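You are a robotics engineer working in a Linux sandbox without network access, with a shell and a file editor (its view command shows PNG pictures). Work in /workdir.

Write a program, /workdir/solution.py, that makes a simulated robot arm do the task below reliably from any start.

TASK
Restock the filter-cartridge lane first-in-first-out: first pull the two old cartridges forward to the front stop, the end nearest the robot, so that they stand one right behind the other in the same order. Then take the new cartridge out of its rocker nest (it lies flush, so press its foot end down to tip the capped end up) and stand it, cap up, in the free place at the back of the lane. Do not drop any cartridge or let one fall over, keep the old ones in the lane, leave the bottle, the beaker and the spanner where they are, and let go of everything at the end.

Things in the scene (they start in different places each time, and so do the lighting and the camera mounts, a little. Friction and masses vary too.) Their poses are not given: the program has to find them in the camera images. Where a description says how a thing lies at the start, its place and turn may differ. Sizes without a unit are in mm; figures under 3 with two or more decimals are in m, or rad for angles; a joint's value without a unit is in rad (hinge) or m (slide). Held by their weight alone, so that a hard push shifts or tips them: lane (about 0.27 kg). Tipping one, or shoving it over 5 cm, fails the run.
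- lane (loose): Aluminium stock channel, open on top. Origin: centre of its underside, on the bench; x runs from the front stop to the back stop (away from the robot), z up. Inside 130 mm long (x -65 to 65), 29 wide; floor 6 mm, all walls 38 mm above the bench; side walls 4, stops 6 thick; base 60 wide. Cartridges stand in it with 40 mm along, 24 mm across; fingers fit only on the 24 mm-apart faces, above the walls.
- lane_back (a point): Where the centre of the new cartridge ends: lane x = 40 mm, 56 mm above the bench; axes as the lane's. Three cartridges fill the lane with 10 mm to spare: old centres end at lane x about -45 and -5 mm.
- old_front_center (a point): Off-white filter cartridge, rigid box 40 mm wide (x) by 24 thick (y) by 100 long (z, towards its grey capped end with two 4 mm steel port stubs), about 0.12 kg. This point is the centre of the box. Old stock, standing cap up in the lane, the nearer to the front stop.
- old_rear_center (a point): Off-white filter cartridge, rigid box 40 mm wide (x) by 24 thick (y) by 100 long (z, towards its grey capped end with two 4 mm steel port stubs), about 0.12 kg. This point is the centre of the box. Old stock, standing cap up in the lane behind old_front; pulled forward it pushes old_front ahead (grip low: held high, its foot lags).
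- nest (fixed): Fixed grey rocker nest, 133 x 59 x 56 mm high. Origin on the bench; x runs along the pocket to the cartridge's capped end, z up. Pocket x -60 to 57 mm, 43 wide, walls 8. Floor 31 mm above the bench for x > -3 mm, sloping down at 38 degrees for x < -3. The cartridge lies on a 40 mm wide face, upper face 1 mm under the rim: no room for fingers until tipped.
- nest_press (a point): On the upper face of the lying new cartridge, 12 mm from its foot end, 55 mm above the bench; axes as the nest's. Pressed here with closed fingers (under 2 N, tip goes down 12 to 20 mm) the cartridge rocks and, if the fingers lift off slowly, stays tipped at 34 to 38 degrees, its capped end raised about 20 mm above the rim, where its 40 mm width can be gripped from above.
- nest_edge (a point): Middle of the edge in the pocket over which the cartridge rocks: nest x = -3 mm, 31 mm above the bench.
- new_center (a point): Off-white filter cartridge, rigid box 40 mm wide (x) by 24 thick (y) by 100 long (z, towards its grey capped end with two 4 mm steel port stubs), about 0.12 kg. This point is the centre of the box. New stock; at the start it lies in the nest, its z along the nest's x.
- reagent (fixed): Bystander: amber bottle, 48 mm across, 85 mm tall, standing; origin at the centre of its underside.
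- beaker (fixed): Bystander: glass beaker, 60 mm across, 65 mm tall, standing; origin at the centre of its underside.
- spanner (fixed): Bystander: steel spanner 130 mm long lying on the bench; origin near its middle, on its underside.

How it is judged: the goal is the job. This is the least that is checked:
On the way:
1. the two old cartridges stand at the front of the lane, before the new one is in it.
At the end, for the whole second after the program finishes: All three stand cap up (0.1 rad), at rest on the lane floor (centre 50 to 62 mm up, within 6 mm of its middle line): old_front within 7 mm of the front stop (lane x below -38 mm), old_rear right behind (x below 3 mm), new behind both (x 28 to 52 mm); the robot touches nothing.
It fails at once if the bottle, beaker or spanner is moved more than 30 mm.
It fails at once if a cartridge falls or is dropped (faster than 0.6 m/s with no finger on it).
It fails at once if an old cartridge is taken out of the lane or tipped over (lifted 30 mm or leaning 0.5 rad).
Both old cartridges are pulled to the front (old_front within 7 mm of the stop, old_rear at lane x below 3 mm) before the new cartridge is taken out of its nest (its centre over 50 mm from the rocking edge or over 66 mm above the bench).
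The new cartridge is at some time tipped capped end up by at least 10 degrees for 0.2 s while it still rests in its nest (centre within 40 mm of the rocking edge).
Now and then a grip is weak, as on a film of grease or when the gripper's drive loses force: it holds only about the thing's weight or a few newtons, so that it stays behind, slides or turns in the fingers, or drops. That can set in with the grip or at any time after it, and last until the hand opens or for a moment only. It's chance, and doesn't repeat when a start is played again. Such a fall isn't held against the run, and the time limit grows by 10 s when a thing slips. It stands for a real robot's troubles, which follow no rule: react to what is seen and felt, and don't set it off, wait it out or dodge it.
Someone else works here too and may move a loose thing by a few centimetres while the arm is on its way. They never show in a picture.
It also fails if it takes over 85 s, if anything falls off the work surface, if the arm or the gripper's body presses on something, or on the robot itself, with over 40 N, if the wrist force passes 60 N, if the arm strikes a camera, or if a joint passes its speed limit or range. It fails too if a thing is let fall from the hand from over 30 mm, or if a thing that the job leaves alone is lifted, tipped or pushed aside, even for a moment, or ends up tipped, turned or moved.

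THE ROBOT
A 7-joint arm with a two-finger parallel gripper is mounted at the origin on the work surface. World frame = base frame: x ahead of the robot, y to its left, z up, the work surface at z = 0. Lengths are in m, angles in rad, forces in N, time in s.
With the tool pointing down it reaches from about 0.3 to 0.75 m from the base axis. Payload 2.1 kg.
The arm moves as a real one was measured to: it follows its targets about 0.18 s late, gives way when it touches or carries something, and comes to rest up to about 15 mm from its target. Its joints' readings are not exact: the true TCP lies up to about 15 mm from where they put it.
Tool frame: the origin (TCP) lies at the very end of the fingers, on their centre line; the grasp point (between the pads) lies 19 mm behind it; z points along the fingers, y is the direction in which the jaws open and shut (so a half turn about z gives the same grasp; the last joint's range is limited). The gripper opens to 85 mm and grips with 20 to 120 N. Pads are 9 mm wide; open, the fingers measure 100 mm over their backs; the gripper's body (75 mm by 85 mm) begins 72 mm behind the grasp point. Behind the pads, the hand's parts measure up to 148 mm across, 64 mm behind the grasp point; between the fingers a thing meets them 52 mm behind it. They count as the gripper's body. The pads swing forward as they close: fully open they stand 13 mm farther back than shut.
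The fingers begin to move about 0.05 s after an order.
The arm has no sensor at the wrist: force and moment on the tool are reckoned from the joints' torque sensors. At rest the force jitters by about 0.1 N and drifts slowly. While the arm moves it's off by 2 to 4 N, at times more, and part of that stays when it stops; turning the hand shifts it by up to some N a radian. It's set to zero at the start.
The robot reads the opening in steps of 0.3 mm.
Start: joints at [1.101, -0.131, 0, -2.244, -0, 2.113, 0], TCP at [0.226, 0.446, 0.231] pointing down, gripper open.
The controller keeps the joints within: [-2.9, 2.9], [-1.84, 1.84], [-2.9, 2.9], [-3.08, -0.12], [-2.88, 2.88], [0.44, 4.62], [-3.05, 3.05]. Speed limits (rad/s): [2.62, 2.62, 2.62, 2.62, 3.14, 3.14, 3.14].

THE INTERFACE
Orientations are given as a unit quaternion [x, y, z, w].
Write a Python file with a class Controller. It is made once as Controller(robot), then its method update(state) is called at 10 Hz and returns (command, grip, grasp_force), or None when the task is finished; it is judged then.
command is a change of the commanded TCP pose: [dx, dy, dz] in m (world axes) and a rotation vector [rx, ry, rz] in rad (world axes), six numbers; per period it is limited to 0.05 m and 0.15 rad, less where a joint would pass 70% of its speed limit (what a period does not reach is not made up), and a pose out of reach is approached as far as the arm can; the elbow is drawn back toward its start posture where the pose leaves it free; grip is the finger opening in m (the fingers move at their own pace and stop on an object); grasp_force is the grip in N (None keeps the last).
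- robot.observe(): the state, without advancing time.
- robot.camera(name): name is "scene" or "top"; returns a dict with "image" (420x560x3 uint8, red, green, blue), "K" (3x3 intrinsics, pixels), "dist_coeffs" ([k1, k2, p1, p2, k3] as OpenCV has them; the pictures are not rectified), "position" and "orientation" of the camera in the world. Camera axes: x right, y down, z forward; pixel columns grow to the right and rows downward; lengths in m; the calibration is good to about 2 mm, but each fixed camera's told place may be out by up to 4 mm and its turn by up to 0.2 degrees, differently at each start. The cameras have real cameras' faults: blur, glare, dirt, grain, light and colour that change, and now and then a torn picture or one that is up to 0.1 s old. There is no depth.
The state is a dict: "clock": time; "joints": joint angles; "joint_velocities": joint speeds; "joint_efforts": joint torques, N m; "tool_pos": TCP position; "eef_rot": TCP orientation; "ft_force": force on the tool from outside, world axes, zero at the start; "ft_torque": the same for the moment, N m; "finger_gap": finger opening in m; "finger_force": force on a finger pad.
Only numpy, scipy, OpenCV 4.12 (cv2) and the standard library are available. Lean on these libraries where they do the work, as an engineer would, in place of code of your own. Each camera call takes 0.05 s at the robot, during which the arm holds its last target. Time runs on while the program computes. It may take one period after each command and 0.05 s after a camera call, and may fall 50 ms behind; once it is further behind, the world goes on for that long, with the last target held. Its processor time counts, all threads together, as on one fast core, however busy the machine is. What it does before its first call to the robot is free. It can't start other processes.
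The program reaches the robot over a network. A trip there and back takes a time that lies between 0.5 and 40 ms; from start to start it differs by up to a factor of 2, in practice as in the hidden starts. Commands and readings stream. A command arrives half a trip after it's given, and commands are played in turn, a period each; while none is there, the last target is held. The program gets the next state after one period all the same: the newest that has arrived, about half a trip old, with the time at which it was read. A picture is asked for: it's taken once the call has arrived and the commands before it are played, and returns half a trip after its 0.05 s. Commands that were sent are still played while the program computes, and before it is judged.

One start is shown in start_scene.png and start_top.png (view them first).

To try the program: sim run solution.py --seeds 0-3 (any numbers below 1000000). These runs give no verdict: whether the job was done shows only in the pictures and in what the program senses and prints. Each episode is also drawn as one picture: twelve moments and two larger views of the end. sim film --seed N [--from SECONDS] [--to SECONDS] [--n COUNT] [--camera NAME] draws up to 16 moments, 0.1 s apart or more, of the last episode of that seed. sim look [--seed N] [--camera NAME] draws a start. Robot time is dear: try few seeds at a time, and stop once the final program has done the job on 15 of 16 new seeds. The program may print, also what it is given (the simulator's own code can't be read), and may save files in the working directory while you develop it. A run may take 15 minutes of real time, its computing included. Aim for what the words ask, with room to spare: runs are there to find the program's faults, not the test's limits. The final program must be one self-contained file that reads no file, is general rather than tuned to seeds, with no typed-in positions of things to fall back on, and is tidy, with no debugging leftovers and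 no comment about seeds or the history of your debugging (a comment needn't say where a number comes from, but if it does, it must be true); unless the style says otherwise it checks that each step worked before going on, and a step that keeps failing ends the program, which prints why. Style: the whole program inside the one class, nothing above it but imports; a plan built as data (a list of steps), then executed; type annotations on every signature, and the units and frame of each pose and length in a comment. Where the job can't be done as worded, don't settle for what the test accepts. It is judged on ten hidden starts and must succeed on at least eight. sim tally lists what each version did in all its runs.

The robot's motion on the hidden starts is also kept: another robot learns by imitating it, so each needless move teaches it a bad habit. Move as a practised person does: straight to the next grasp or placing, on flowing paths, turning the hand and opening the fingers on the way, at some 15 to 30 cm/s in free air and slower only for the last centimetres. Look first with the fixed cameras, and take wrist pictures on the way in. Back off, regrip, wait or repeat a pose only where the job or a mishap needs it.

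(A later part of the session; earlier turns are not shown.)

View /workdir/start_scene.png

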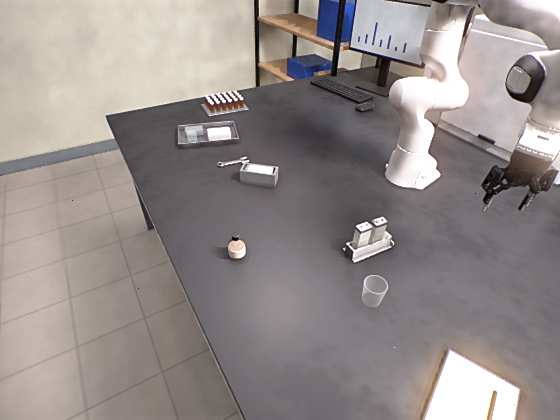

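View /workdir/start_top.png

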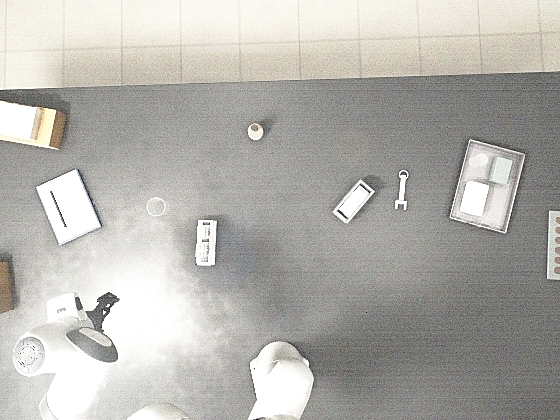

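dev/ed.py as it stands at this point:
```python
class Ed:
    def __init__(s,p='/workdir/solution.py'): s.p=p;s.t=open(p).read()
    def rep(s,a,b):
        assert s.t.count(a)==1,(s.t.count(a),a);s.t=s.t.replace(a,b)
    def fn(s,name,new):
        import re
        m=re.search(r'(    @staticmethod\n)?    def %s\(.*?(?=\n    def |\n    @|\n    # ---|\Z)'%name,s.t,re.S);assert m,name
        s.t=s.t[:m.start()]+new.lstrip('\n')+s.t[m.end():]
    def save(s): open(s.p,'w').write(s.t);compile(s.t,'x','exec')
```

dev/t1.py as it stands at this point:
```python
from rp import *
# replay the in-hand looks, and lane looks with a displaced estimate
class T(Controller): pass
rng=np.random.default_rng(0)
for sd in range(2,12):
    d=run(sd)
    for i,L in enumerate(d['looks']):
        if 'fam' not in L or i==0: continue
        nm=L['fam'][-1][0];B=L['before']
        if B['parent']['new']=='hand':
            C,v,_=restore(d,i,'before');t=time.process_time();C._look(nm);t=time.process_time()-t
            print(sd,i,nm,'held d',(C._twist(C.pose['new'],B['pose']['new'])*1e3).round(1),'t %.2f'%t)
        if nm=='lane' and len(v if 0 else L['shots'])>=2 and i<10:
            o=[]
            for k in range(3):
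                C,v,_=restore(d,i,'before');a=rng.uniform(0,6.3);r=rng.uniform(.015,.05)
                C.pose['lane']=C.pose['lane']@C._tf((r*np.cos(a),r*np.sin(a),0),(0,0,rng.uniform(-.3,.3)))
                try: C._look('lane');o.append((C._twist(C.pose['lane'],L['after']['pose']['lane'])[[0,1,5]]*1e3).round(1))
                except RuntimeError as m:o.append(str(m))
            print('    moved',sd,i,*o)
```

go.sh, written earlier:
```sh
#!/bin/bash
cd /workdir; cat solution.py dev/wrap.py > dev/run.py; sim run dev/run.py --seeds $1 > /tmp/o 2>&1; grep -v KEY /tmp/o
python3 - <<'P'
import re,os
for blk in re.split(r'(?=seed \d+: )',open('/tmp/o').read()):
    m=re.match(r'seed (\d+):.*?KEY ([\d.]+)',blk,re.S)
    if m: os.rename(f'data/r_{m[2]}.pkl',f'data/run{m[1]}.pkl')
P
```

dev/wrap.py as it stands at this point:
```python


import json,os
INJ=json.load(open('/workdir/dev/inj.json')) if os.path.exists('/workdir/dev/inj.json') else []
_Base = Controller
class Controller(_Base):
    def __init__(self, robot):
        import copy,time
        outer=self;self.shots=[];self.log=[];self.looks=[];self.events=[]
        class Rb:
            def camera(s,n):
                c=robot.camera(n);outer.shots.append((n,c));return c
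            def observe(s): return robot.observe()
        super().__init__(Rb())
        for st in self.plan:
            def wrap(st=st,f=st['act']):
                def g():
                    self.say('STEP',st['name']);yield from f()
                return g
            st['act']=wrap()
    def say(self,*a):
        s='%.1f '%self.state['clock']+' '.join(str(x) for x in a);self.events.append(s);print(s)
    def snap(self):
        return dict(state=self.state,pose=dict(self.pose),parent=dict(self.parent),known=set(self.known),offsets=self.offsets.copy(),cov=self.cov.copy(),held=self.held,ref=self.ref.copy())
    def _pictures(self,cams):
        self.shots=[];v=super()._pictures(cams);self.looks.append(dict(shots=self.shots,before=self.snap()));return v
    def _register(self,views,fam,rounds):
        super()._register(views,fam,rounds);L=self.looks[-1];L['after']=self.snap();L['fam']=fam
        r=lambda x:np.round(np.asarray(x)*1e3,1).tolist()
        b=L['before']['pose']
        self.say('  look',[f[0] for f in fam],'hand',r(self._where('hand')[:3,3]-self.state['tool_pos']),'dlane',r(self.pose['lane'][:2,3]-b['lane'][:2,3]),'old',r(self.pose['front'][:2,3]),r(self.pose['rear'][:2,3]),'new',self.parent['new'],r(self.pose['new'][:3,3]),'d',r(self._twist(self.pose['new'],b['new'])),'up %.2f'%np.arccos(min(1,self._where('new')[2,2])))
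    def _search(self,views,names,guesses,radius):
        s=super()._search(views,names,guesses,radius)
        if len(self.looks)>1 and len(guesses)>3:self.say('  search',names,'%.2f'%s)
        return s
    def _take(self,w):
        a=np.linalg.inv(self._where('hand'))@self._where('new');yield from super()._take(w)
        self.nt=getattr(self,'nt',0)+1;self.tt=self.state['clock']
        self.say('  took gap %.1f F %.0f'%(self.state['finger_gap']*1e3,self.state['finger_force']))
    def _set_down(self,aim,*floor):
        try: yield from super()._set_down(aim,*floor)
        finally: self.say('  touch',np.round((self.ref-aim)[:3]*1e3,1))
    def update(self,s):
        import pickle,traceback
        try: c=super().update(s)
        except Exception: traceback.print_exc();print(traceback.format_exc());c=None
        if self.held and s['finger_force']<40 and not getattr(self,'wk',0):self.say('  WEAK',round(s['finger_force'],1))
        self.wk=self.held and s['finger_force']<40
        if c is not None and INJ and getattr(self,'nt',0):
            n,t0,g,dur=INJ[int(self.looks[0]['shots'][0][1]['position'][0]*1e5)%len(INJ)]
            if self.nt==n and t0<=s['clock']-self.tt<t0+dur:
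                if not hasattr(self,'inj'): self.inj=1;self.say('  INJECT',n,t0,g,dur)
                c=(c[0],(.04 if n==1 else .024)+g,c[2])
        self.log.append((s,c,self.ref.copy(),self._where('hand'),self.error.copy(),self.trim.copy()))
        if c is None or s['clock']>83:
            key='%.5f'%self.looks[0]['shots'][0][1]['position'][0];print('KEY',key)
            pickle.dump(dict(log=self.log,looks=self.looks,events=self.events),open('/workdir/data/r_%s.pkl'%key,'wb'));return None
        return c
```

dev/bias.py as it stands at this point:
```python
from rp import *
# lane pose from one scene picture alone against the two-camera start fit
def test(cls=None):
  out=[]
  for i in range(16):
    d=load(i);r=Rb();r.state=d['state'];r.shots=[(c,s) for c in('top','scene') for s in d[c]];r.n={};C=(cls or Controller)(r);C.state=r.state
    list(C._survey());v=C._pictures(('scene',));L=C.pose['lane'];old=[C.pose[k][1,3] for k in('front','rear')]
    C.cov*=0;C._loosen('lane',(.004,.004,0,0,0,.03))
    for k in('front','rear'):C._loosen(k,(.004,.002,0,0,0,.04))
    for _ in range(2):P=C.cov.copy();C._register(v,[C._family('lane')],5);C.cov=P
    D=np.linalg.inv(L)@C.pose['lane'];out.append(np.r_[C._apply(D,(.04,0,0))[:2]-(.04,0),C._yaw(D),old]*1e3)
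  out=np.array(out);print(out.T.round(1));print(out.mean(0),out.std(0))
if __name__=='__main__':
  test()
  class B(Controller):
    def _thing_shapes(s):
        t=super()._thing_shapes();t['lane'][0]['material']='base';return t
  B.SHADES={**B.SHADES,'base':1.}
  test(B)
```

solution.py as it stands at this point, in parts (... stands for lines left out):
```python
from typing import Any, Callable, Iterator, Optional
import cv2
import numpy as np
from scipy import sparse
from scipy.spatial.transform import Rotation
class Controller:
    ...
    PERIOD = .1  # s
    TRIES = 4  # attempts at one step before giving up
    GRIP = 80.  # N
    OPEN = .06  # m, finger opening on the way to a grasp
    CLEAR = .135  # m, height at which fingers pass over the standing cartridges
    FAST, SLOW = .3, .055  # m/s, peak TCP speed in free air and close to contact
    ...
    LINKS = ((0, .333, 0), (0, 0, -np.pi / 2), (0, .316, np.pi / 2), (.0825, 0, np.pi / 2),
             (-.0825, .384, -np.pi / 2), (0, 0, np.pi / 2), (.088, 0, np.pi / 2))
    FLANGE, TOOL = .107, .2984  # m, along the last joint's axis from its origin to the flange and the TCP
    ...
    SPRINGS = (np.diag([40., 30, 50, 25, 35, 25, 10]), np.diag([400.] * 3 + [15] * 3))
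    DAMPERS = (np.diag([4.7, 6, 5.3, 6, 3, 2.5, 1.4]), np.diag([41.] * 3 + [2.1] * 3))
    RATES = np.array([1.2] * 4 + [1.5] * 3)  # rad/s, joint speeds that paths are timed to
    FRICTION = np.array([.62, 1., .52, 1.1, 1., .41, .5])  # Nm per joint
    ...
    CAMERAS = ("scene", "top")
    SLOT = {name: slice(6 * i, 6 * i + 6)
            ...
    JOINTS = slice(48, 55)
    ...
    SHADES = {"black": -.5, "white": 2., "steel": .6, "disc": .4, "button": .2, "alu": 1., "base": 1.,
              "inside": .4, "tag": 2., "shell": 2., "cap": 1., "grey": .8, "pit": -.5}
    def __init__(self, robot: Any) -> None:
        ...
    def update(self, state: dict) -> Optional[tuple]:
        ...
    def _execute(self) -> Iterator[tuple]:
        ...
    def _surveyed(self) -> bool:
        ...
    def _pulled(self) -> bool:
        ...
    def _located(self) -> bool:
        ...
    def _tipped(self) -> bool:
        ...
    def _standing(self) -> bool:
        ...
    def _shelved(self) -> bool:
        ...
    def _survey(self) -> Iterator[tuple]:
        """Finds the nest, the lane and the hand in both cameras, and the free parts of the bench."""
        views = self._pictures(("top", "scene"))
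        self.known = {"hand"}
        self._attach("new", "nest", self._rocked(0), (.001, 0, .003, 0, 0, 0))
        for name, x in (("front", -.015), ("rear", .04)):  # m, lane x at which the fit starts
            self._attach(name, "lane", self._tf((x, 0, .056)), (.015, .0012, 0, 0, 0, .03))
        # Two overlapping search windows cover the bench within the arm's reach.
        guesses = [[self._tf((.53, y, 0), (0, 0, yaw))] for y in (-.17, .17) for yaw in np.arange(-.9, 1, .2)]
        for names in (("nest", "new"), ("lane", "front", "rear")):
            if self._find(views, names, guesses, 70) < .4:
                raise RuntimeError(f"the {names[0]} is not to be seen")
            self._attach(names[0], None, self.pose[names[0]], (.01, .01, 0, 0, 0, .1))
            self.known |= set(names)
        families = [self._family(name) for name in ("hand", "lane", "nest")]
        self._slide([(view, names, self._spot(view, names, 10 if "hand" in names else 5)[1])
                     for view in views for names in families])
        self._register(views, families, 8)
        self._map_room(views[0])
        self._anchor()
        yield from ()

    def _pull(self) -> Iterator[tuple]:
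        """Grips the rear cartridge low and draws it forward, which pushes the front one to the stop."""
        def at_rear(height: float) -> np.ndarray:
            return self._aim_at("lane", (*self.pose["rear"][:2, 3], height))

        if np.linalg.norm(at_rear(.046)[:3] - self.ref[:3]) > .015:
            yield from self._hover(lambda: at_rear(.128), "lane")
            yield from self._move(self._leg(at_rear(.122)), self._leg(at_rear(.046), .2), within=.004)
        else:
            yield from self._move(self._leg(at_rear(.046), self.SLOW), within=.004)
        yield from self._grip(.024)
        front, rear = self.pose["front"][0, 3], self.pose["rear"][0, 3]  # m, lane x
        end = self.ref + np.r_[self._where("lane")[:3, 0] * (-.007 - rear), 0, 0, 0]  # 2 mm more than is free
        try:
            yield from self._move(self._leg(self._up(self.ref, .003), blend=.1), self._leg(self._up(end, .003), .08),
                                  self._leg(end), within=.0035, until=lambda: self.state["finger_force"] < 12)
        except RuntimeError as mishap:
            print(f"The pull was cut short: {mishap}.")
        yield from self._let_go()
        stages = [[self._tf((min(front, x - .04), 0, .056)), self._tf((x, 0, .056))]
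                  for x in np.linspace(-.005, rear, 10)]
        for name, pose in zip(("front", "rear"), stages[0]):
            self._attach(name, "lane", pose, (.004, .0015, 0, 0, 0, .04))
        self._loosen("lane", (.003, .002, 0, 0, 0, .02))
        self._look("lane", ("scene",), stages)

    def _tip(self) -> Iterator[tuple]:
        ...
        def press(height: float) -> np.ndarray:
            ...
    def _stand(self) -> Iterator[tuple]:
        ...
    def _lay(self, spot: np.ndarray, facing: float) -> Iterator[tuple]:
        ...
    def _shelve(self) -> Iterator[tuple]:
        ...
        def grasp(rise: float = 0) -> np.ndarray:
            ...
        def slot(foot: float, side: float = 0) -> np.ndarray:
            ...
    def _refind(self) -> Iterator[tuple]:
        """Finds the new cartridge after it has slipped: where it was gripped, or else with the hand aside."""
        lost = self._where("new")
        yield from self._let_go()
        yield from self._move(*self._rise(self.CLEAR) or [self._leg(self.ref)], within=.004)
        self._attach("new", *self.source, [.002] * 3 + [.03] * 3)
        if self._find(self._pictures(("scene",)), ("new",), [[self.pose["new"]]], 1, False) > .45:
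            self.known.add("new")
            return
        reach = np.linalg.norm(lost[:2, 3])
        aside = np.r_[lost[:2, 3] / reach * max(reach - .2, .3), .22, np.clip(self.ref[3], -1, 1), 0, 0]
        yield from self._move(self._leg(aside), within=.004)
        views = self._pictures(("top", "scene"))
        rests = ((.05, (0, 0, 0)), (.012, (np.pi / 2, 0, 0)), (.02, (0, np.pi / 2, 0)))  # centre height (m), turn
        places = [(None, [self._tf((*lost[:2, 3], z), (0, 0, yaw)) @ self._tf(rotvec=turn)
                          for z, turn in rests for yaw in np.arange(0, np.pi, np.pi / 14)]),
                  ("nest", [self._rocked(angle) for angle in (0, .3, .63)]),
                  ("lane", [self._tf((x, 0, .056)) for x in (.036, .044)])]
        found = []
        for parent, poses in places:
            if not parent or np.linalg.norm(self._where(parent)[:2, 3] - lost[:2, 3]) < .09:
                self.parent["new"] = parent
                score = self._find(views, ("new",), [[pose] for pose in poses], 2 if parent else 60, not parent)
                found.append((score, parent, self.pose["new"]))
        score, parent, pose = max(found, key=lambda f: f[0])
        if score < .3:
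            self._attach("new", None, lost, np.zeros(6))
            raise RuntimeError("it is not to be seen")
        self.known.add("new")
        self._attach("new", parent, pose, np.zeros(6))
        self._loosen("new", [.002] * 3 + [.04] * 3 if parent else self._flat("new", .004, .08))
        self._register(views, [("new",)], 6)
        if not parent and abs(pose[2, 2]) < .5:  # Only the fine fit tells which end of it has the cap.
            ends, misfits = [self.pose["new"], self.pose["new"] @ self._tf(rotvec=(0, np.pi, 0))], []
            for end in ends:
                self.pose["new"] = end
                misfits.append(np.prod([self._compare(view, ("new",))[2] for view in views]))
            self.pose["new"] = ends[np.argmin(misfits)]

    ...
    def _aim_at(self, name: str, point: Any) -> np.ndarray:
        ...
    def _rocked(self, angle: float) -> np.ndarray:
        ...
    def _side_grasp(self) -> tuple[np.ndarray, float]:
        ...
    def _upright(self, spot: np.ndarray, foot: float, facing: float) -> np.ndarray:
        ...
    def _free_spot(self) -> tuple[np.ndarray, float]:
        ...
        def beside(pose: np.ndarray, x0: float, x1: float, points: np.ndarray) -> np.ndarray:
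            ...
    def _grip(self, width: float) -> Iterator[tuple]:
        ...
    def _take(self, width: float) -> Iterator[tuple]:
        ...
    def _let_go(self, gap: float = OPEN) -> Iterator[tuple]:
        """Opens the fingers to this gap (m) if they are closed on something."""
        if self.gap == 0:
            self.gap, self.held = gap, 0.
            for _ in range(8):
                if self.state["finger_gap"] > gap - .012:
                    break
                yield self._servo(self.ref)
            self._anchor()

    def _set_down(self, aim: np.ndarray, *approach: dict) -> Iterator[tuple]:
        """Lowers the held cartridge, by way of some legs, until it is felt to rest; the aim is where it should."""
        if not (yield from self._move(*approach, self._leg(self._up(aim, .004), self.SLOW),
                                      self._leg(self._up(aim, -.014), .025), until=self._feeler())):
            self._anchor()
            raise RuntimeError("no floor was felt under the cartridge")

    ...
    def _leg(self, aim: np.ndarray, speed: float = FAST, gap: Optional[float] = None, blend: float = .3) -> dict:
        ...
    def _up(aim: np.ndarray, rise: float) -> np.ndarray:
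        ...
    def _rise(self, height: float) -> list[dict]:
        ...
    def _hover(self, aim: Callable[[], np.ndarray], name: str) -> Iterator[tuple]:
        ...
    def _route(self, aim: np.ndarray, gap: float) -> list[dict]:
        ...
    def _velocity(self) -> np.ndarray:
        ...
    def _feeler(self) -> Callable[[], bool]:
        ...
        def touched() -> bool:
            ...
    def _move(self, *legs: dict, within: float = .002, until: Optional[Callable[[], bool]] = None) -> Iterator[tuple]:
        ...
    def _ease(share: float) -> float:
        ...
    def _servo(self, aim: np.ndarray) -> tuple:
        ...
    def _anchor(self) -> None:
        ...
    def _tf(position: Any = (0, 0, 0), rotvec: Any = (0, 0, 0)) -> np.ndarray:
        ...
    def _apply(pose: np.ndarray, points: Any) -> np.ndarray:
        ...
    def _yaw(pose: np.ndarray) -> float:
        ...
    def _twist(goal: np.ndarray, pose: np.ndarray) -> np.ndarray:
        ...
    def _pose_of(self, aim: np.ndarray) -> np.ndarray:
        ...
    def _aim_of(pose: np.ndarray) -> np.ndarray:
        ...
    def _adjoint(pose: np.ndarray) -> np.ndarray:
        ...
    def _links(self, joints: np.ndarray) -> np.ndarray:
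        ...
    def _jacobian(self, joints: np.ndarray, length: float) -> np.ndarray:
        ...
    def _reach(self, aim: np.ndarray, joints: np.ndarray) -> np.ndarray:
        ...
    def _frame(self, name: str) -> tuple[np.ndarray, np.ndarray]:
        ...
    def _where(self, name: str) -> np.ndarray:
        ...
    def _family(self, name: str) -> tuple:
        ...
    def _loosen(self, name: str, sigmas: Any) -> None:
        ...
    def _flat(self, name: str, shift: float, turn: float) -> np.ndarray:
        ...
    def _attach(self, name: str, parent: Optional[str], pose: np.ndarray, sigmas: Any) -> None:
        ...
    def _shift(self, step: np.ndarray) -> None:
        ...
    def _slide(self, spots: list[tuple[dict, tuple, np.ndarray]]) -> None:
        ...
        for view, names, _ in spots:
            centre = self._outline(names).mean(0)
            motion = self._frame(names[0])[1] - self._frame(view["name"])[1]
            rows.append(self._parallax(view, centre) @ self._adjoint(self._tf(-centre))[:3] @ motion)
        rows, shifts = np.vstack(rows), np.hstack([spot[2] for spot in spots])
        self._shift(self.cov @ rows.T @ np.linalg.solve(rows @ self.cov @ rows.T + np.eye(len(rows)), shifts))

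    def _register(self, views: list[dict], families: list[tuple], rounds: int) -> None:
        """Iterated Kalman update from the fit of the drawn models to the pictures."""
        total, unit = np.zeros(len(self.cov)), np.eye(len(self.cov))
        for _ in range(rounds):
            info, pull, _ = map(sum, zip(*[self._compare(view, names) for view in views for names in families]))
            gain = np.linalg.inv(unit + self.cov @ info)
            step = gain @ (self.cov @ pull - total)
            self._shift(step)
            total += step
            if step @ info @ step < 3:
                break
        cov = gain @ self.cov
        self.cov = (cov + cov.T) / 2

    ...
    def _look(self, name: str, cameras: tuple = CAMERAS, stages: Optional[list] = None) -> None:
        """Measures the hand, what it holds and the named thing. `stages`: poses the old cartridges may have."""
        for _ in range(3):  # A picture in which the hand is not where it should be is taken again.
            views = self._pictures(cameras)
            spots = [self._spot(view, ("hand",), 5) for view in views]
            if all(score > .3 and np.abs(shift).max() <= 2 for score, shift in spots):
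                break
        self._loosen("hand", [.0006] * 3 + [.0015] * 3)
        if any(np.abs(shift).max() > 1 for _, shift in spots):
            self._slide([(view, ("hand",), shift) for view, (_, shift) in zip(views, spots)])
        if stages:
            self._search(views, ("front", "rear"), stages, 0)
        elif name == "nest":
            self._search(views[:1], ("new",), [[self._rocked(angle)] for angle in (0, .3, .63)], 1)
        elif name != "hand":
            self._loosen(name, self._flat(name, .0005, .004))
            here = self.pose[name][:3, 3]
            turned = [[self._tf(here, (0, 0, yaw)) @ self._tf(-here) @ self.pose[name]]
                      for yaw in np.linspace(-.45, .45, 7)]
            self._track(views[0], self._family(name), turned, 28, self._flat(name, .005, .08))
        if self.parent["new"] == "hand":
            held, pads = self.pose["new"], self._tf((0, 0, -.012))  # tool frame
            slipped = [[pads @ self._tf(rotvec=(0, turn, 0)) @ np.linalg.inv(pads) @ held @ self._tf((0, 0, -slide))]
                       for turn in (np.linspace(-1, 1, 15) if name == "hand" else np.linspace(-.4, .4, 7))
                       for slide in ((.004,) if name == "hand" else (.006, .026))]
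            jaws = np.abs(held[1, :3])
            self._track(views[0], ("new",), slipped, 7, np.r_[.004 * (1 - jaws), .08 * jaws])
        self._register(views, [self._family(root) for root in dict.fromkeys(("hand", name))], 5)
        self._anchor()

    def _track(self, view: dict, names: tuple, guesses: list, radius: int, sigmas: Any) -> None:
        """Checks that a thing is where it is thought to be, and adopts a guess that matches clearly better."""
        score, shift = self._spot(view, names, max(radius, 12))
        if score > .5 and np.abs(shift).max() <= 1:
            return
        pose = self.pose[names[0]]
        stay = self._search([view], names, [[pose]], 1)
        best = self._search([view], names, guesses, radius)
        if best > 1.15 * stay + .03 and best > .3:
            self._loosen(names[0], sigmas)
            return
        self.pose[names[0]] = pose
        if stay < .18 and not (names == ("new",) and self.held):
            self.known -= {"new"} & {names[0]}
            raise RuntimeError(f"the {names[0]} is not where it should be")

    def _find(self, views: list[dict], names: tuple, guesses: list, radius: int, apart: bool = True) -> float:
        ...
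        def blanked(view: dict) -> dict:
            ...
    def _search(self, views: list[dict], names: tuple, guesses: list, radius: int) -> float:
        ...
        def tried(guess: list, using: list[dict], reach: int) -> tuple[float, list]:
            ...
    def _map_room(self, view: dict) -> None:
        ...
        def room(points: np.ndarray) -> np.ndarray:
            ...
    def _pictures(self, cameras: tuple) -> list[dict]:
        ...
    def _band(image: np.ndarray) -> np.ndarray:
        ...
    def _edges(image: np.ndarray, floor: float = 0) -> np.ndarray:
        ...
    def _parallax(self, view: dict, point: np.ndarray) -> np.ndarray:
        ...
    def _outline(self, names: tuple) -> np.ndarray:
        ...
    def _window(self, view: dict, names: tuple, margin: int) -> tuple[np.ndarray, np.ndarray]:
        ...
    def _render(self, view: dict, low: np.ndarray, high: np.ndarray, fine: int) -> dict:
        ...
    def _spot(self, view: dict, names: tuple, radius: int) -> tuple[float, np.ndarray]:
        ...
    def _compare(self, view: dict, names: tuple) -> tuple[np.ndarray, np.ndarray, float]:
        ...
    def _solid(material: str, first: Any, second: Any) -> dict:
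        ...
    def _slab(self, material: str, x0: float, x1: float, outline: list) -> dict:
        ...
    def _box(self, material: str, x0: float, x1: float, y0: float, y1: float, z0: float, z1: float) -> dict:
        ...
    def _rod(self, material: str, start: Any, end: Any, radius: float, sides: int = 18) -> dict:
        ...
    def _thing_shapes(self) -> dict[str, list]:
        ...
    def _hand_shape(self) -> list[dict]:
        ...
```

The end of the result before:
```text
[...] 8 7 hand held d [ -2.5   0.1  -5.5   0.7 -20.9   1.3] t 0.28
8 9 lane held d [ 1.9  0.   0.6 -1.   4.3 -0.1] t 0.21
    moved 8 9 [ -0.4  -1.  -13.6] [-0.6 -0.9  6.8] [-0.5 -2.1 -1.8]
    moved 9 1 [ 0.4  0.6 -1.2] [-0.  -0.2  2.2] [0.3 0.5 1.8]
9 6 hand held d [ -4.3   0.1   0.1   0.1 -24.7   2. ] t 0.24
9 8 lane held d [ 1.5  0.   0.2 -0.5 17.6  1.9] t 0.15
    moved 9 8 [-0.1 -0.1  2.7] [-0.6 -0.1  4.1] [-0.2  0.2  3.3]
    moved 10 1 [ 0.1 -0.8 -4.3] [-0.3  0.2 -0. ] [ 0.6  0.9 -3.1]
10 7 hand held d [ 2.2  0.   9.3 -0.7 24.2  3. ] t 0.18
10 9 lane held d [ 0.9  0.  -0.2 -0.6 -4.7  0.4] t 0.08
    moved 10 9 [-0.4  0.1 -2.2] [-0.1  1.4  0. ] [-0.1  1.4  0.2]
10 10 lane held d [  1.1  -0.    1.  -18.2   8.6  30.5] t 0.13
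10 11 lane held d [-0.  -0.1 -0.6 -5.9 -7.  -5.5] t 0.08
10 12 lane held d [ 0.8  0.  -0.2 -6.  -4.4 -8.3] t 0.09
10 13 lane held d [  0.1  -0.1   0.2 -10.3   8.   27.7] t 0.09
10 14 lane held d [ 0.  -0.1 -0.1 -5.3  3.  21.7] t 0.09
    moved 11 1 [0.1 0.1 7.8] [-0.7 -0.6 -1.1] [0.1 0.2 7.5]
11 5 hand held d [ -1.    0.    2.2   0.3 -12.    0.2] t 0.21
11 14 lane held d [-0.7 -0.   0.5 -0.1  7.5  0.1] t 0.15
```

```bash
cd /workdir/dev; export OMP_NUM_THREADS=1 OPENBLAS_NUM_THREADS=1; python3 - <<'P'
from ed import Ed
e=Ed()
e.rep("""            self._loosen(names[0], sigmas)
            return
""","""            self._search([view], names, [[self.pose[names[0]]]], 3)
            self._loosen(names[0], sigmas)
            return
""")
e.rep("""dict.fromkeys(("hand", name))], 5)""","""dict.fromkeys(("hand", name))])""")
e.rep("families, 8)","families)")
e.rep("""[("new",)], 6)""","""[("new",)])""")
e.rep("families: list[tuple], rounds: int)","families: list[tuple])")
e.rep("for _ in range(rounds):","for _ in range(8):")
e.rep("""< .013:
                return
""","""< .013:
                return
            self._loosen(name, self._flat(name, .002, .02))
""")
e.save()
P
sed -i 's/def _register(self,views,fam,rounds)/def _register(self,views,fam)/; s/_register(views,fam,rounds)/_register(views,fam)/' wrap.py; sed -i "s/_family('lane')\],5)/_family('lane')])/" bias.py
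python3 t1.py | grep -v held; python3 -c "
from bias import *
test()"
```

```text
    moved 2 1 [0.2 0.5 1.2] [-0.3  1.1 -4.1] [0.  1.1 1.3]
    moved 2 6 [ 0.7  2.3 -2.3] [ 1.1  2.2 -3.7] [0.1 1.7 0.9]
    moved 3 1 [-0.2  0.8 -2.9] [-0.1  1.2 -7.4] [-0.2  0.7 -4.1]
    moved 3 6 [ 0.1  1.1 -6.3] [ 0.1  0.8 -7.3] [ 0.3  1.1 -4.4]
    moved 4 1 [ 0.9  1.7 23.2] [ 1.1  2.1 29.1] [-0.9 -2.   3.9]
    moved 4 6 [0.2 0.9 6.9] [-0.8 -1.3 23.7] [-0.1 -0.9 21.8]
    moved 5 1 [1.3 1.7 3. ] [0.7 0.9 4.9] [0.6 0.6 4.3]
    moved 5 3 [ 0.   0.8 -0.8] [0.2 1.5 3.5] [-0.1  0.3 -0.5]
    moved 5 8 [0.3 1.  2. ] [-0.  -0.2  1.5] [0.6 1.3 1.6]
    moved 6 1 [0.3 2.6 2.8] [-1.  -1.  -5.1] [0.5 2.1 2.8]
    moved 6 6 [0.7 2.6 0.4] [-1.   0.3 -3.2] [ 0.5  2.8 -1.8]
    moved 7 1 [-0.3 -0.9 -2. ] [1.1 1.6 1.1] [ 0.5  0.6 -5.4]
    moved 7 6 [2.  2.  0.1] [ 1.8  2.1 -1.8] [ 1.7  1.4 -4.9]
    moved 8 1 [ 0.  -2.1  5.8] [-0.2 -2.2  3.7] [-0.3 -2.7  3.1]
    moved 8 9 [ -0.4  -1.  -13.6] [-0.6 -0.9  6.8] [-0.5 -2.1 -1.8]
    moved 9 1 [ 0.3  0.6 -2.1] [-0.  -0.2  2.2] [ 0.2  0.4 -0.8]
    moved 9 8 [-0.1 -0.1  2.7] [-0.6 -0.1  4.1] [-0.2  0.2  3.3]
    moved 10 1 [-0.7 -0.2 -3.7] [-0.3  0.2 -0. ] [ 0.6  0.9 -3.1]
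    moved 10 9 [-0.4  0.1 -2.2] [-0.1  1.4  0. ] [-0.1  1.4  0.2]
    moved 11 1 [0.1 0.1 7.8] [-0.8 -1.4 -1.4] [0.1 0.2 7.5]
[[-0.1  0.5  0.1  0.2  0.1 -0.1 -0.1  0.2  1.1  0.4 -0.2  0.2  0.9  0.3  0.6 -1.1]
 [ 0.4 -0.1  0.9  0.3  0.9  0.5  0.7  0.5  0.6  0.6  1.1  0.7  0.7  0.6  0.5  0.1]
 [-2.5  3.4  3.3 -2.4 17.1  1.9 -4.3 -1.5 14.7  7.   1.4 10.1  1.1  3.1  1.7 -5.1]
 [-0.   0.4 -0.1  0.2  0.5 -0.5  0.6  0.1  0.9 -0.3  0.   0.3  0.1  0.6  0.1 -1.1]
 [ 0.1  1.3  0.4 -0.6 -0.  -0.4 -1.  -0.3 -0.8 -1.   0.4  0.2 -0.6 -0.5  0.5  0.4]]
[ 0.18    0.5682  3.0586  0.1131 -0.1237] [0.4767 0.2897 6.173  0.4697 0.6273]
```

```bash
cd /workdir/dev; export OMP_NUM_THREADS=1 OPENBLAS_NUM_THREADS=1; sed -i 's/step @ info @ step < 3:/step @ info @ step < 1:/' ../solution.py; python3 t1.py
```

```text
    moved 2 1 [0.2 0.5 1.2] [-0.3  1.1 -2.5] [0.  1.  0.2]
2 4 hand held d [-0.2 -0.  -0.4  2.3 -8.3  2.4] t 0.15
2 6 lane held d [-0.   0.  -0.  -0.9  4.9  1.3] t 0.11
    moved 2 6 [ 0.7  1.8 -3.1] [ 0.9  1.9 -4.1] [ 0.5  1.3 -0.5]
    moved 3 1 [-0.2  0.8 -2.9] [-0.   0.9 -5.2] [-0.2  0.7 -4.1]
3 4 hand held d [ -2.5  -0.    0.2   0.3 -24.5   0.9] t 0.14
3 6 lane held d [  0.6   0.1   0.2  -1.2 -10.2  -0.5] t 0.19
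    moved 3 6 [ 0.1  1.1 -6.3] [ 0.1  0.9 -6.9] [ 0.3  1.2 -5.4]
    moved 4 1 [ 0.9  1.8 24.3] [ 1.1  2.1 29.1] [-0.6 -1.9  7.4]
4 4 hand held d [ -3.1   0.    1.2  -0.8 -35.   -0.3] t 0.16
4 6 lane held d [-0.4 -0.   1.  -0.1 -2.   0.1] t 0.19
    moved 4 6 [0.2 0.9 6.9] [-0.6 -1.  24.8] [-0.1 -0.9 21.8]
    moved 5 1 [1.2 1.4 3.7] [0.7 0.7 4.2] [0.6 0.5 4.3]
    moved 5 3 [-0.1  0.9  1. ] [0.2 1.5 3.5] [-0.2  0.4  0.5]
5 6 hand held d [ -3.    0.1   3.3  -1.3 -34.    0.7] t 0.16
5 8 lane held d [ 3.3  0.   1.7 -0.6  5.6  1.1] t 0.15
    moved 5 8 [0.3 0.9 1.4] [-0.  -0.2  1.5] [0.5 1.2 0.7]
    moved 6 1 [0.4 2.8 2.5] [ 0.1  1.3 -0.1] [0.5 2.1 2.8]
6 4 hand held d [ -2.2   0.    3.5  -0.3 -32.6   0.9] t 0.27
6 6 lane held d [-0.3 -0.   2.3 -0.3 -0.8  0.1] t 0.20
    moved 6 6 [ 0.7  3.4 -1.6] [0.6 3.  0.1] [ 0.5  3.2 -2.3]
    moved 7 1 [-0.3 -0.9 -2. ] [1.1 1.6 1.1] [ 0.6  0.5 -2.2]
7 4 hand held d [ -3.5   0.1   3.   -1.7 -23.8  -0.8] t 0.12
7 6 lane held d [-0.6 -0.  -0.  -0.3 -6.5  0.3] t 0.14
    moved 7 6 [2.  2.  0.1] [ 1.8  2.1 -3.1] [ 1.7  1.4 -4.9]
    moved 8 1 [ 0.  -2.1  5.8] [-0.  -1.7  3.5] [-0.  -1.8  3.6]
8 7 hand held d [ -2.5   0.1  -5.5   0.7 -20.9   1.3] t 0.28
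8 9 lane held d [ 1.9  0.   0.8 -1.   4.6 -0.1] t 0.27
    moved 8 9 [-0.  -0.4 -6.7] [ 0.  -0.  -0.8] [-0.  -0.9 -2.4]
    moved 9 1 [ 0.3  0.6 -2.1] [ 0.2 -0.2  2.6] [0.1 0.2 1.1]
9 6 hand held d [ -4.3   0.1   0.1   0.1 -24.7   2. ] t 0.24
9 8 lane held d [ 1.5  0.   0.2 -0.5 17.6  1.9] t 0.16
    moved 9 8 [-0.1 -0.1  2.7] [-0.4 -0.1  1.8] [-0.2  0.2  3.3]
    moved 10 1 [-0.5 -0.1 -1.4] [-0.3  0.1  0.7] [ 0.3  0.8 -2.7]
10 7 hand held d [ 2.2  0.   9.3 -0.7 24.2  3. ] t 0.20
10 9 lane held d [ 1.1  0.  -0.3 -0.4 -4.7  0.2] t 0.13
    moved 10 9 [-0.4  0.1 -2.2] [-0.   1.2 -1.4] [-0.   1.2 -1.5]
10 10 lane held d [  1.4  -0.    1.1 -19.8  12.5  19.9] t 0.19
10 11 lane held d [-0.  -0.1 -0.6 -2.8 -6.2 -0.4] t 0.13
10 12 lane held d [ 0.6 -0.  -0.3 -7.3 -9.1 19.1] t 0.14
10 13 lane held d [  0.1  -0.1   0.2 -10.3   8.   27.7] t 0.09
10 14 lane held d [ 0.  -0.1 -0.1 -5.3  3.  21.7] t 0.10
    moved 11 1 [0.1 0.1 7.8] [-0.4 -1.   1.6] [0.1 0.2 7.5]
11 5 hand held d [ -1.3   0.    2.1   0.7 -15.8   0.3] t 0.24
11 14 lane held d [-0.9 -0.   0.7 -0.1  7.5  0. ] t 0.21
```

```bash
cd /workdir/dev; export OMP_NUM_THREADS=1 OPENBLAS_NUM_THREADS=1; sed -i 's/self._loosen("lane", (.003, .002, 0, 0, 0, .02))/self._loosen("lane", (.003, .0015, 0, 0, 0, .02))/' ../solution.py
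python3 - <<'P'
t=open('wrap.py').read()
t=t.replace("    def _set_down(","""    def _hover(self,aim,name):
        if name=='lane' and os.path.exists('/workdir/dev/move') and getattr(self,'mv',-1)!=self.held:
            self.mv=self.held;self.pose['lane']=self.pose['lane']@self._tf((.015,.025 if self.held else -.025,0),(0,0,.12));self.say('  FAKE MOVE')
        yield from super()._hover(aim,name)
    def _set_down(""")
open('wrap.py','w').write(t)
P
./go.sh 10; touch move; ./go.sh 12; rm move
```

```text
seed 10: ran (29.22 s, 1.41 s of it while the program computed)
  peaks (forces smoothed over 0.04 s; joint_speed as a share of its limit): {'wrist_N': 5.9, 'joint_speed': 0.45}
  printed:
    0.0 STEP find the lane and the nest
    0.1   look ['hand', 'lane', 'nest'] hand [-7.1, -0.1, -4.2] dlane [625.8, -107.9] old [-13.0, 0.1] [43.1, 0.5] new nest [-0.0, -0.9, 43.0] d [-0.0, -0.9, 43.0, 1209.2, 1209.2, 1209.2] up 1.57
    0.1 STEP pull the old cartridges to the front
    4.7   look ['hand', 'lane'] hand [-3.3, 8.6, -5.8] dlane [-0.5, -0.9] old [-12.8, -0.0] [43.2, 0.3] new nest [-0.0, -0.9, 43.0] d [-0.0, 0.0, 0.0, 0.0, 0.0, 0.0] up 1.57
    8.0   search ('front', 'rear') 0.69
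    8.0   look ['hand', 'lane'] hand [-3.8, 7.6, -5.1] dlane [0.3, 0.9] old [-45.4, -0.5] [-4.4, 0.3] new nest [-0.0, -0.9, 43.0] d [-0.0, -0.0, 0.0, 0.0, 0.0, 0.0] up 1.57
    8.0 STEP tip the new cartridge up
    12.7   look ['hand', 'nest'] hand [-5.7, 6.3, -2.5] dlane [0.1, -0.0] old [-45.4, -0.6] [-4.4, 0.3] new nest [-9.6, 0.4, 40.8] d [-1.9, 0.4, -1.6, 0.0, 12.0, -0.0] up 0.95
    12.7 STEP stand it on the bench
    14.1   took gap 36.3 F 81
    17.8   look ['hand'] hand [-4.6, 8.2, -0.1] dlane [-0.0, 0.2] old [-45.4, -0.5] [-4.4, 0.3] new hand [-19.3, 0.1, 32.2] d [-2.5, 0.1, 3.5, -1.7, -39.2, 1.6] up 0.04
    18.9   touch [-1.4 -0.2 -0. ]
    19.3 STEP set it into the back of the lane
    21.6   look ['hand', 'new'] hand [-6.7, 6.3, -4.3] dlane [-0.2, 0.3] old [-45.4, -0.5] [-4.4, 0.3] new None [579.3, 180.6, 50.0] d [0.8, 0.7, 0.0, 0.0, 0.0, -5.6] up 0.00
    22.3   took gap 22.3 F 78
    24.8   look ['hand', 'lane'] hand [-2.4, 9.5, -4.9] dlane [-0.1, 0.2] old [-45.3, -0.8] [-4.8, 0.1] new hand [2.9, 0.0, 8.6] d [1.6, 0.0, 0.3, -0.2, -5.4, 0.3] up 0.01
    26.8   touch [-0.   0.2  0.1]
    27.8   look ['hand', 'lane'] hand [-3.0, 9.2, -4.6] dlane [0.1, 0.4] old [-45.2, -0.9] [-4.9, -0.2] new lane [40.5, 0.1, 56.2] d [0.5, 0.1, 0.2, 2.7, 2.8, -19.3] up 0.00
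    The lane is restocked.
seed 10 drawn, picture: /workdir/pics/film_32_10.png
1 run
seed 12: ran (30.67 s, 1.79 s of it while the program computed)
  peaks (forces smoothed over 0.04 s; joint_speed as a share of its limit): {'wrist_N': 5.44, 'joint_speed': 0.57}
  printed:
    0.0 STEP find the lane and the nest
    0.1   look ['hand', 'lane', 'nest'] hand [-5.4, 0.3, -5.5] dlane [444.9, 179.0] old [-19.5, 0.2] [41.9, -0.5] new nest [0.1, -0.4, 43.0] d [0.1, -0.4, 43.0, 1209.2, 1209.2, 1209.2] up 1.57
    0.1 STEP pull the old cartridges to the front
    0.1   FAKE MOVE
    3.2   search ('lane', 'front', 'rear') 0.64
    3.2   look ['hand', 'lane'] hand [-6.5, 3.1, -4.9] dlane [-10.1, 25.5] old [-19.6, 0.1] [41.8, -0.8] new nest [0.1, -0.4, 43.0] d [-0.0, -0.0, 0.0, 0.0, 0.0, 0.0] up 1.57
    4.5   look ['hand', 'lane'] hand [-7.0, 3.7, -4.6] dlane [0.0, 0.4] old [-19.7, 0.0] [41.7, -1.0] new nest [0.0, -0.4, 43.0] d [-0.0, 0.0, 0.0, 0.0, 0.0, 0.0] up 1.57
    7.8   search ('front', 'rear') 0.54
    7.8   look ['hand', 'lane'] hand [-7.8, 1.8, -4.0] dlane [0.6, 0.5] old [-44.9, -0.3] [-5.7, -0.0] new nest [0.0, -0.4, 43.0] d [-0.0, -0.0, 0.0, 0.0, 0.0, 0.0] up 1.57
    7.8 STEP tip the new cartridge up
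    13.1   look ['hand', 'nest'] hand [-2.5, 8.6, -3.9] dlane [-0.3, 0.1] old [-44.9, -0.3] [-5.6, -0.0] new nest [-10.4, 0.1, 41.2] d [-2.7, 0.1, -1.3, 0.0, 26.3, -0.0] up 0.97
    13.1 STEP stand it on the bench
    14.5   took gap 36.3 F 81
    18.4   look ['hand'] hand [-4.5, 7.3, -2.4] dlane [-0.6, -0.3] old [-44.9, -0.3] [-5.6, -0.0] new hand [-18.4, 0.0, 32.0] d [-2.2, 0.0, 3.9, -0.2, -21.9, 0.3] up 0.02
    19.4   touch [-0.8  0.1 -1.4]
    19.8 STEP set it into the back of the lane
    22.2   look ['hand', 'new'] hand [-7.6, 3.7, -3.7] dlane [-0.2, -0.3] old [-44.9, -0.3] [-5.6, -0.0] new None [480.6, 51.5, 50.0] d [1.5, 1.3, 0.0, 0.0, 0.0, 1.4] up 0.00
    23.1   took gap 22.3 F 79
    23.1   FAKE MOVE
    25.1   search ('lane', 'front', 'rear') 0.66
    25.1   look ['hand', 'lane'] hand [-8.3, 3.4, -4.1] dlane [-20.3, -21.9] old [-45.4, -0.9] [-5.5, -0.1] new hand [-0.3, 0.0, 9.5] d [0.4, 0.0, 1.1, -1.2, -9.1, 0.5] up 0.01
    26.4   look ['hand', 'lane'] hand [-8.0, 3.5, -4.2] dlane [0.5, 0.3] old [-45.6, -1.1] [-5.6, -0.3] new hand [-0.4, 0.0, 9.7] d [-0.1, 0.0, 0.2, -1.0, 3.3, 0.9] up 0.00
    28.2   touch [ 0.  -0.1 -1. ]
    29.3   look ['hand', 'lane'] hand [-8.5, 3.2, -4.2] dlane [0.1, 0.1] old [-45.8, -1.3] [-5.7, -0.5] new lane [39.8, 0.1, 55.0] d [0.0, 0.1, -1.0, -6.6, 8.1, -2.9] up 0.01
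    The lane is restocked.
seed 12 drawn, picture: /workdir/pics/film_33_12.png
1 run
```

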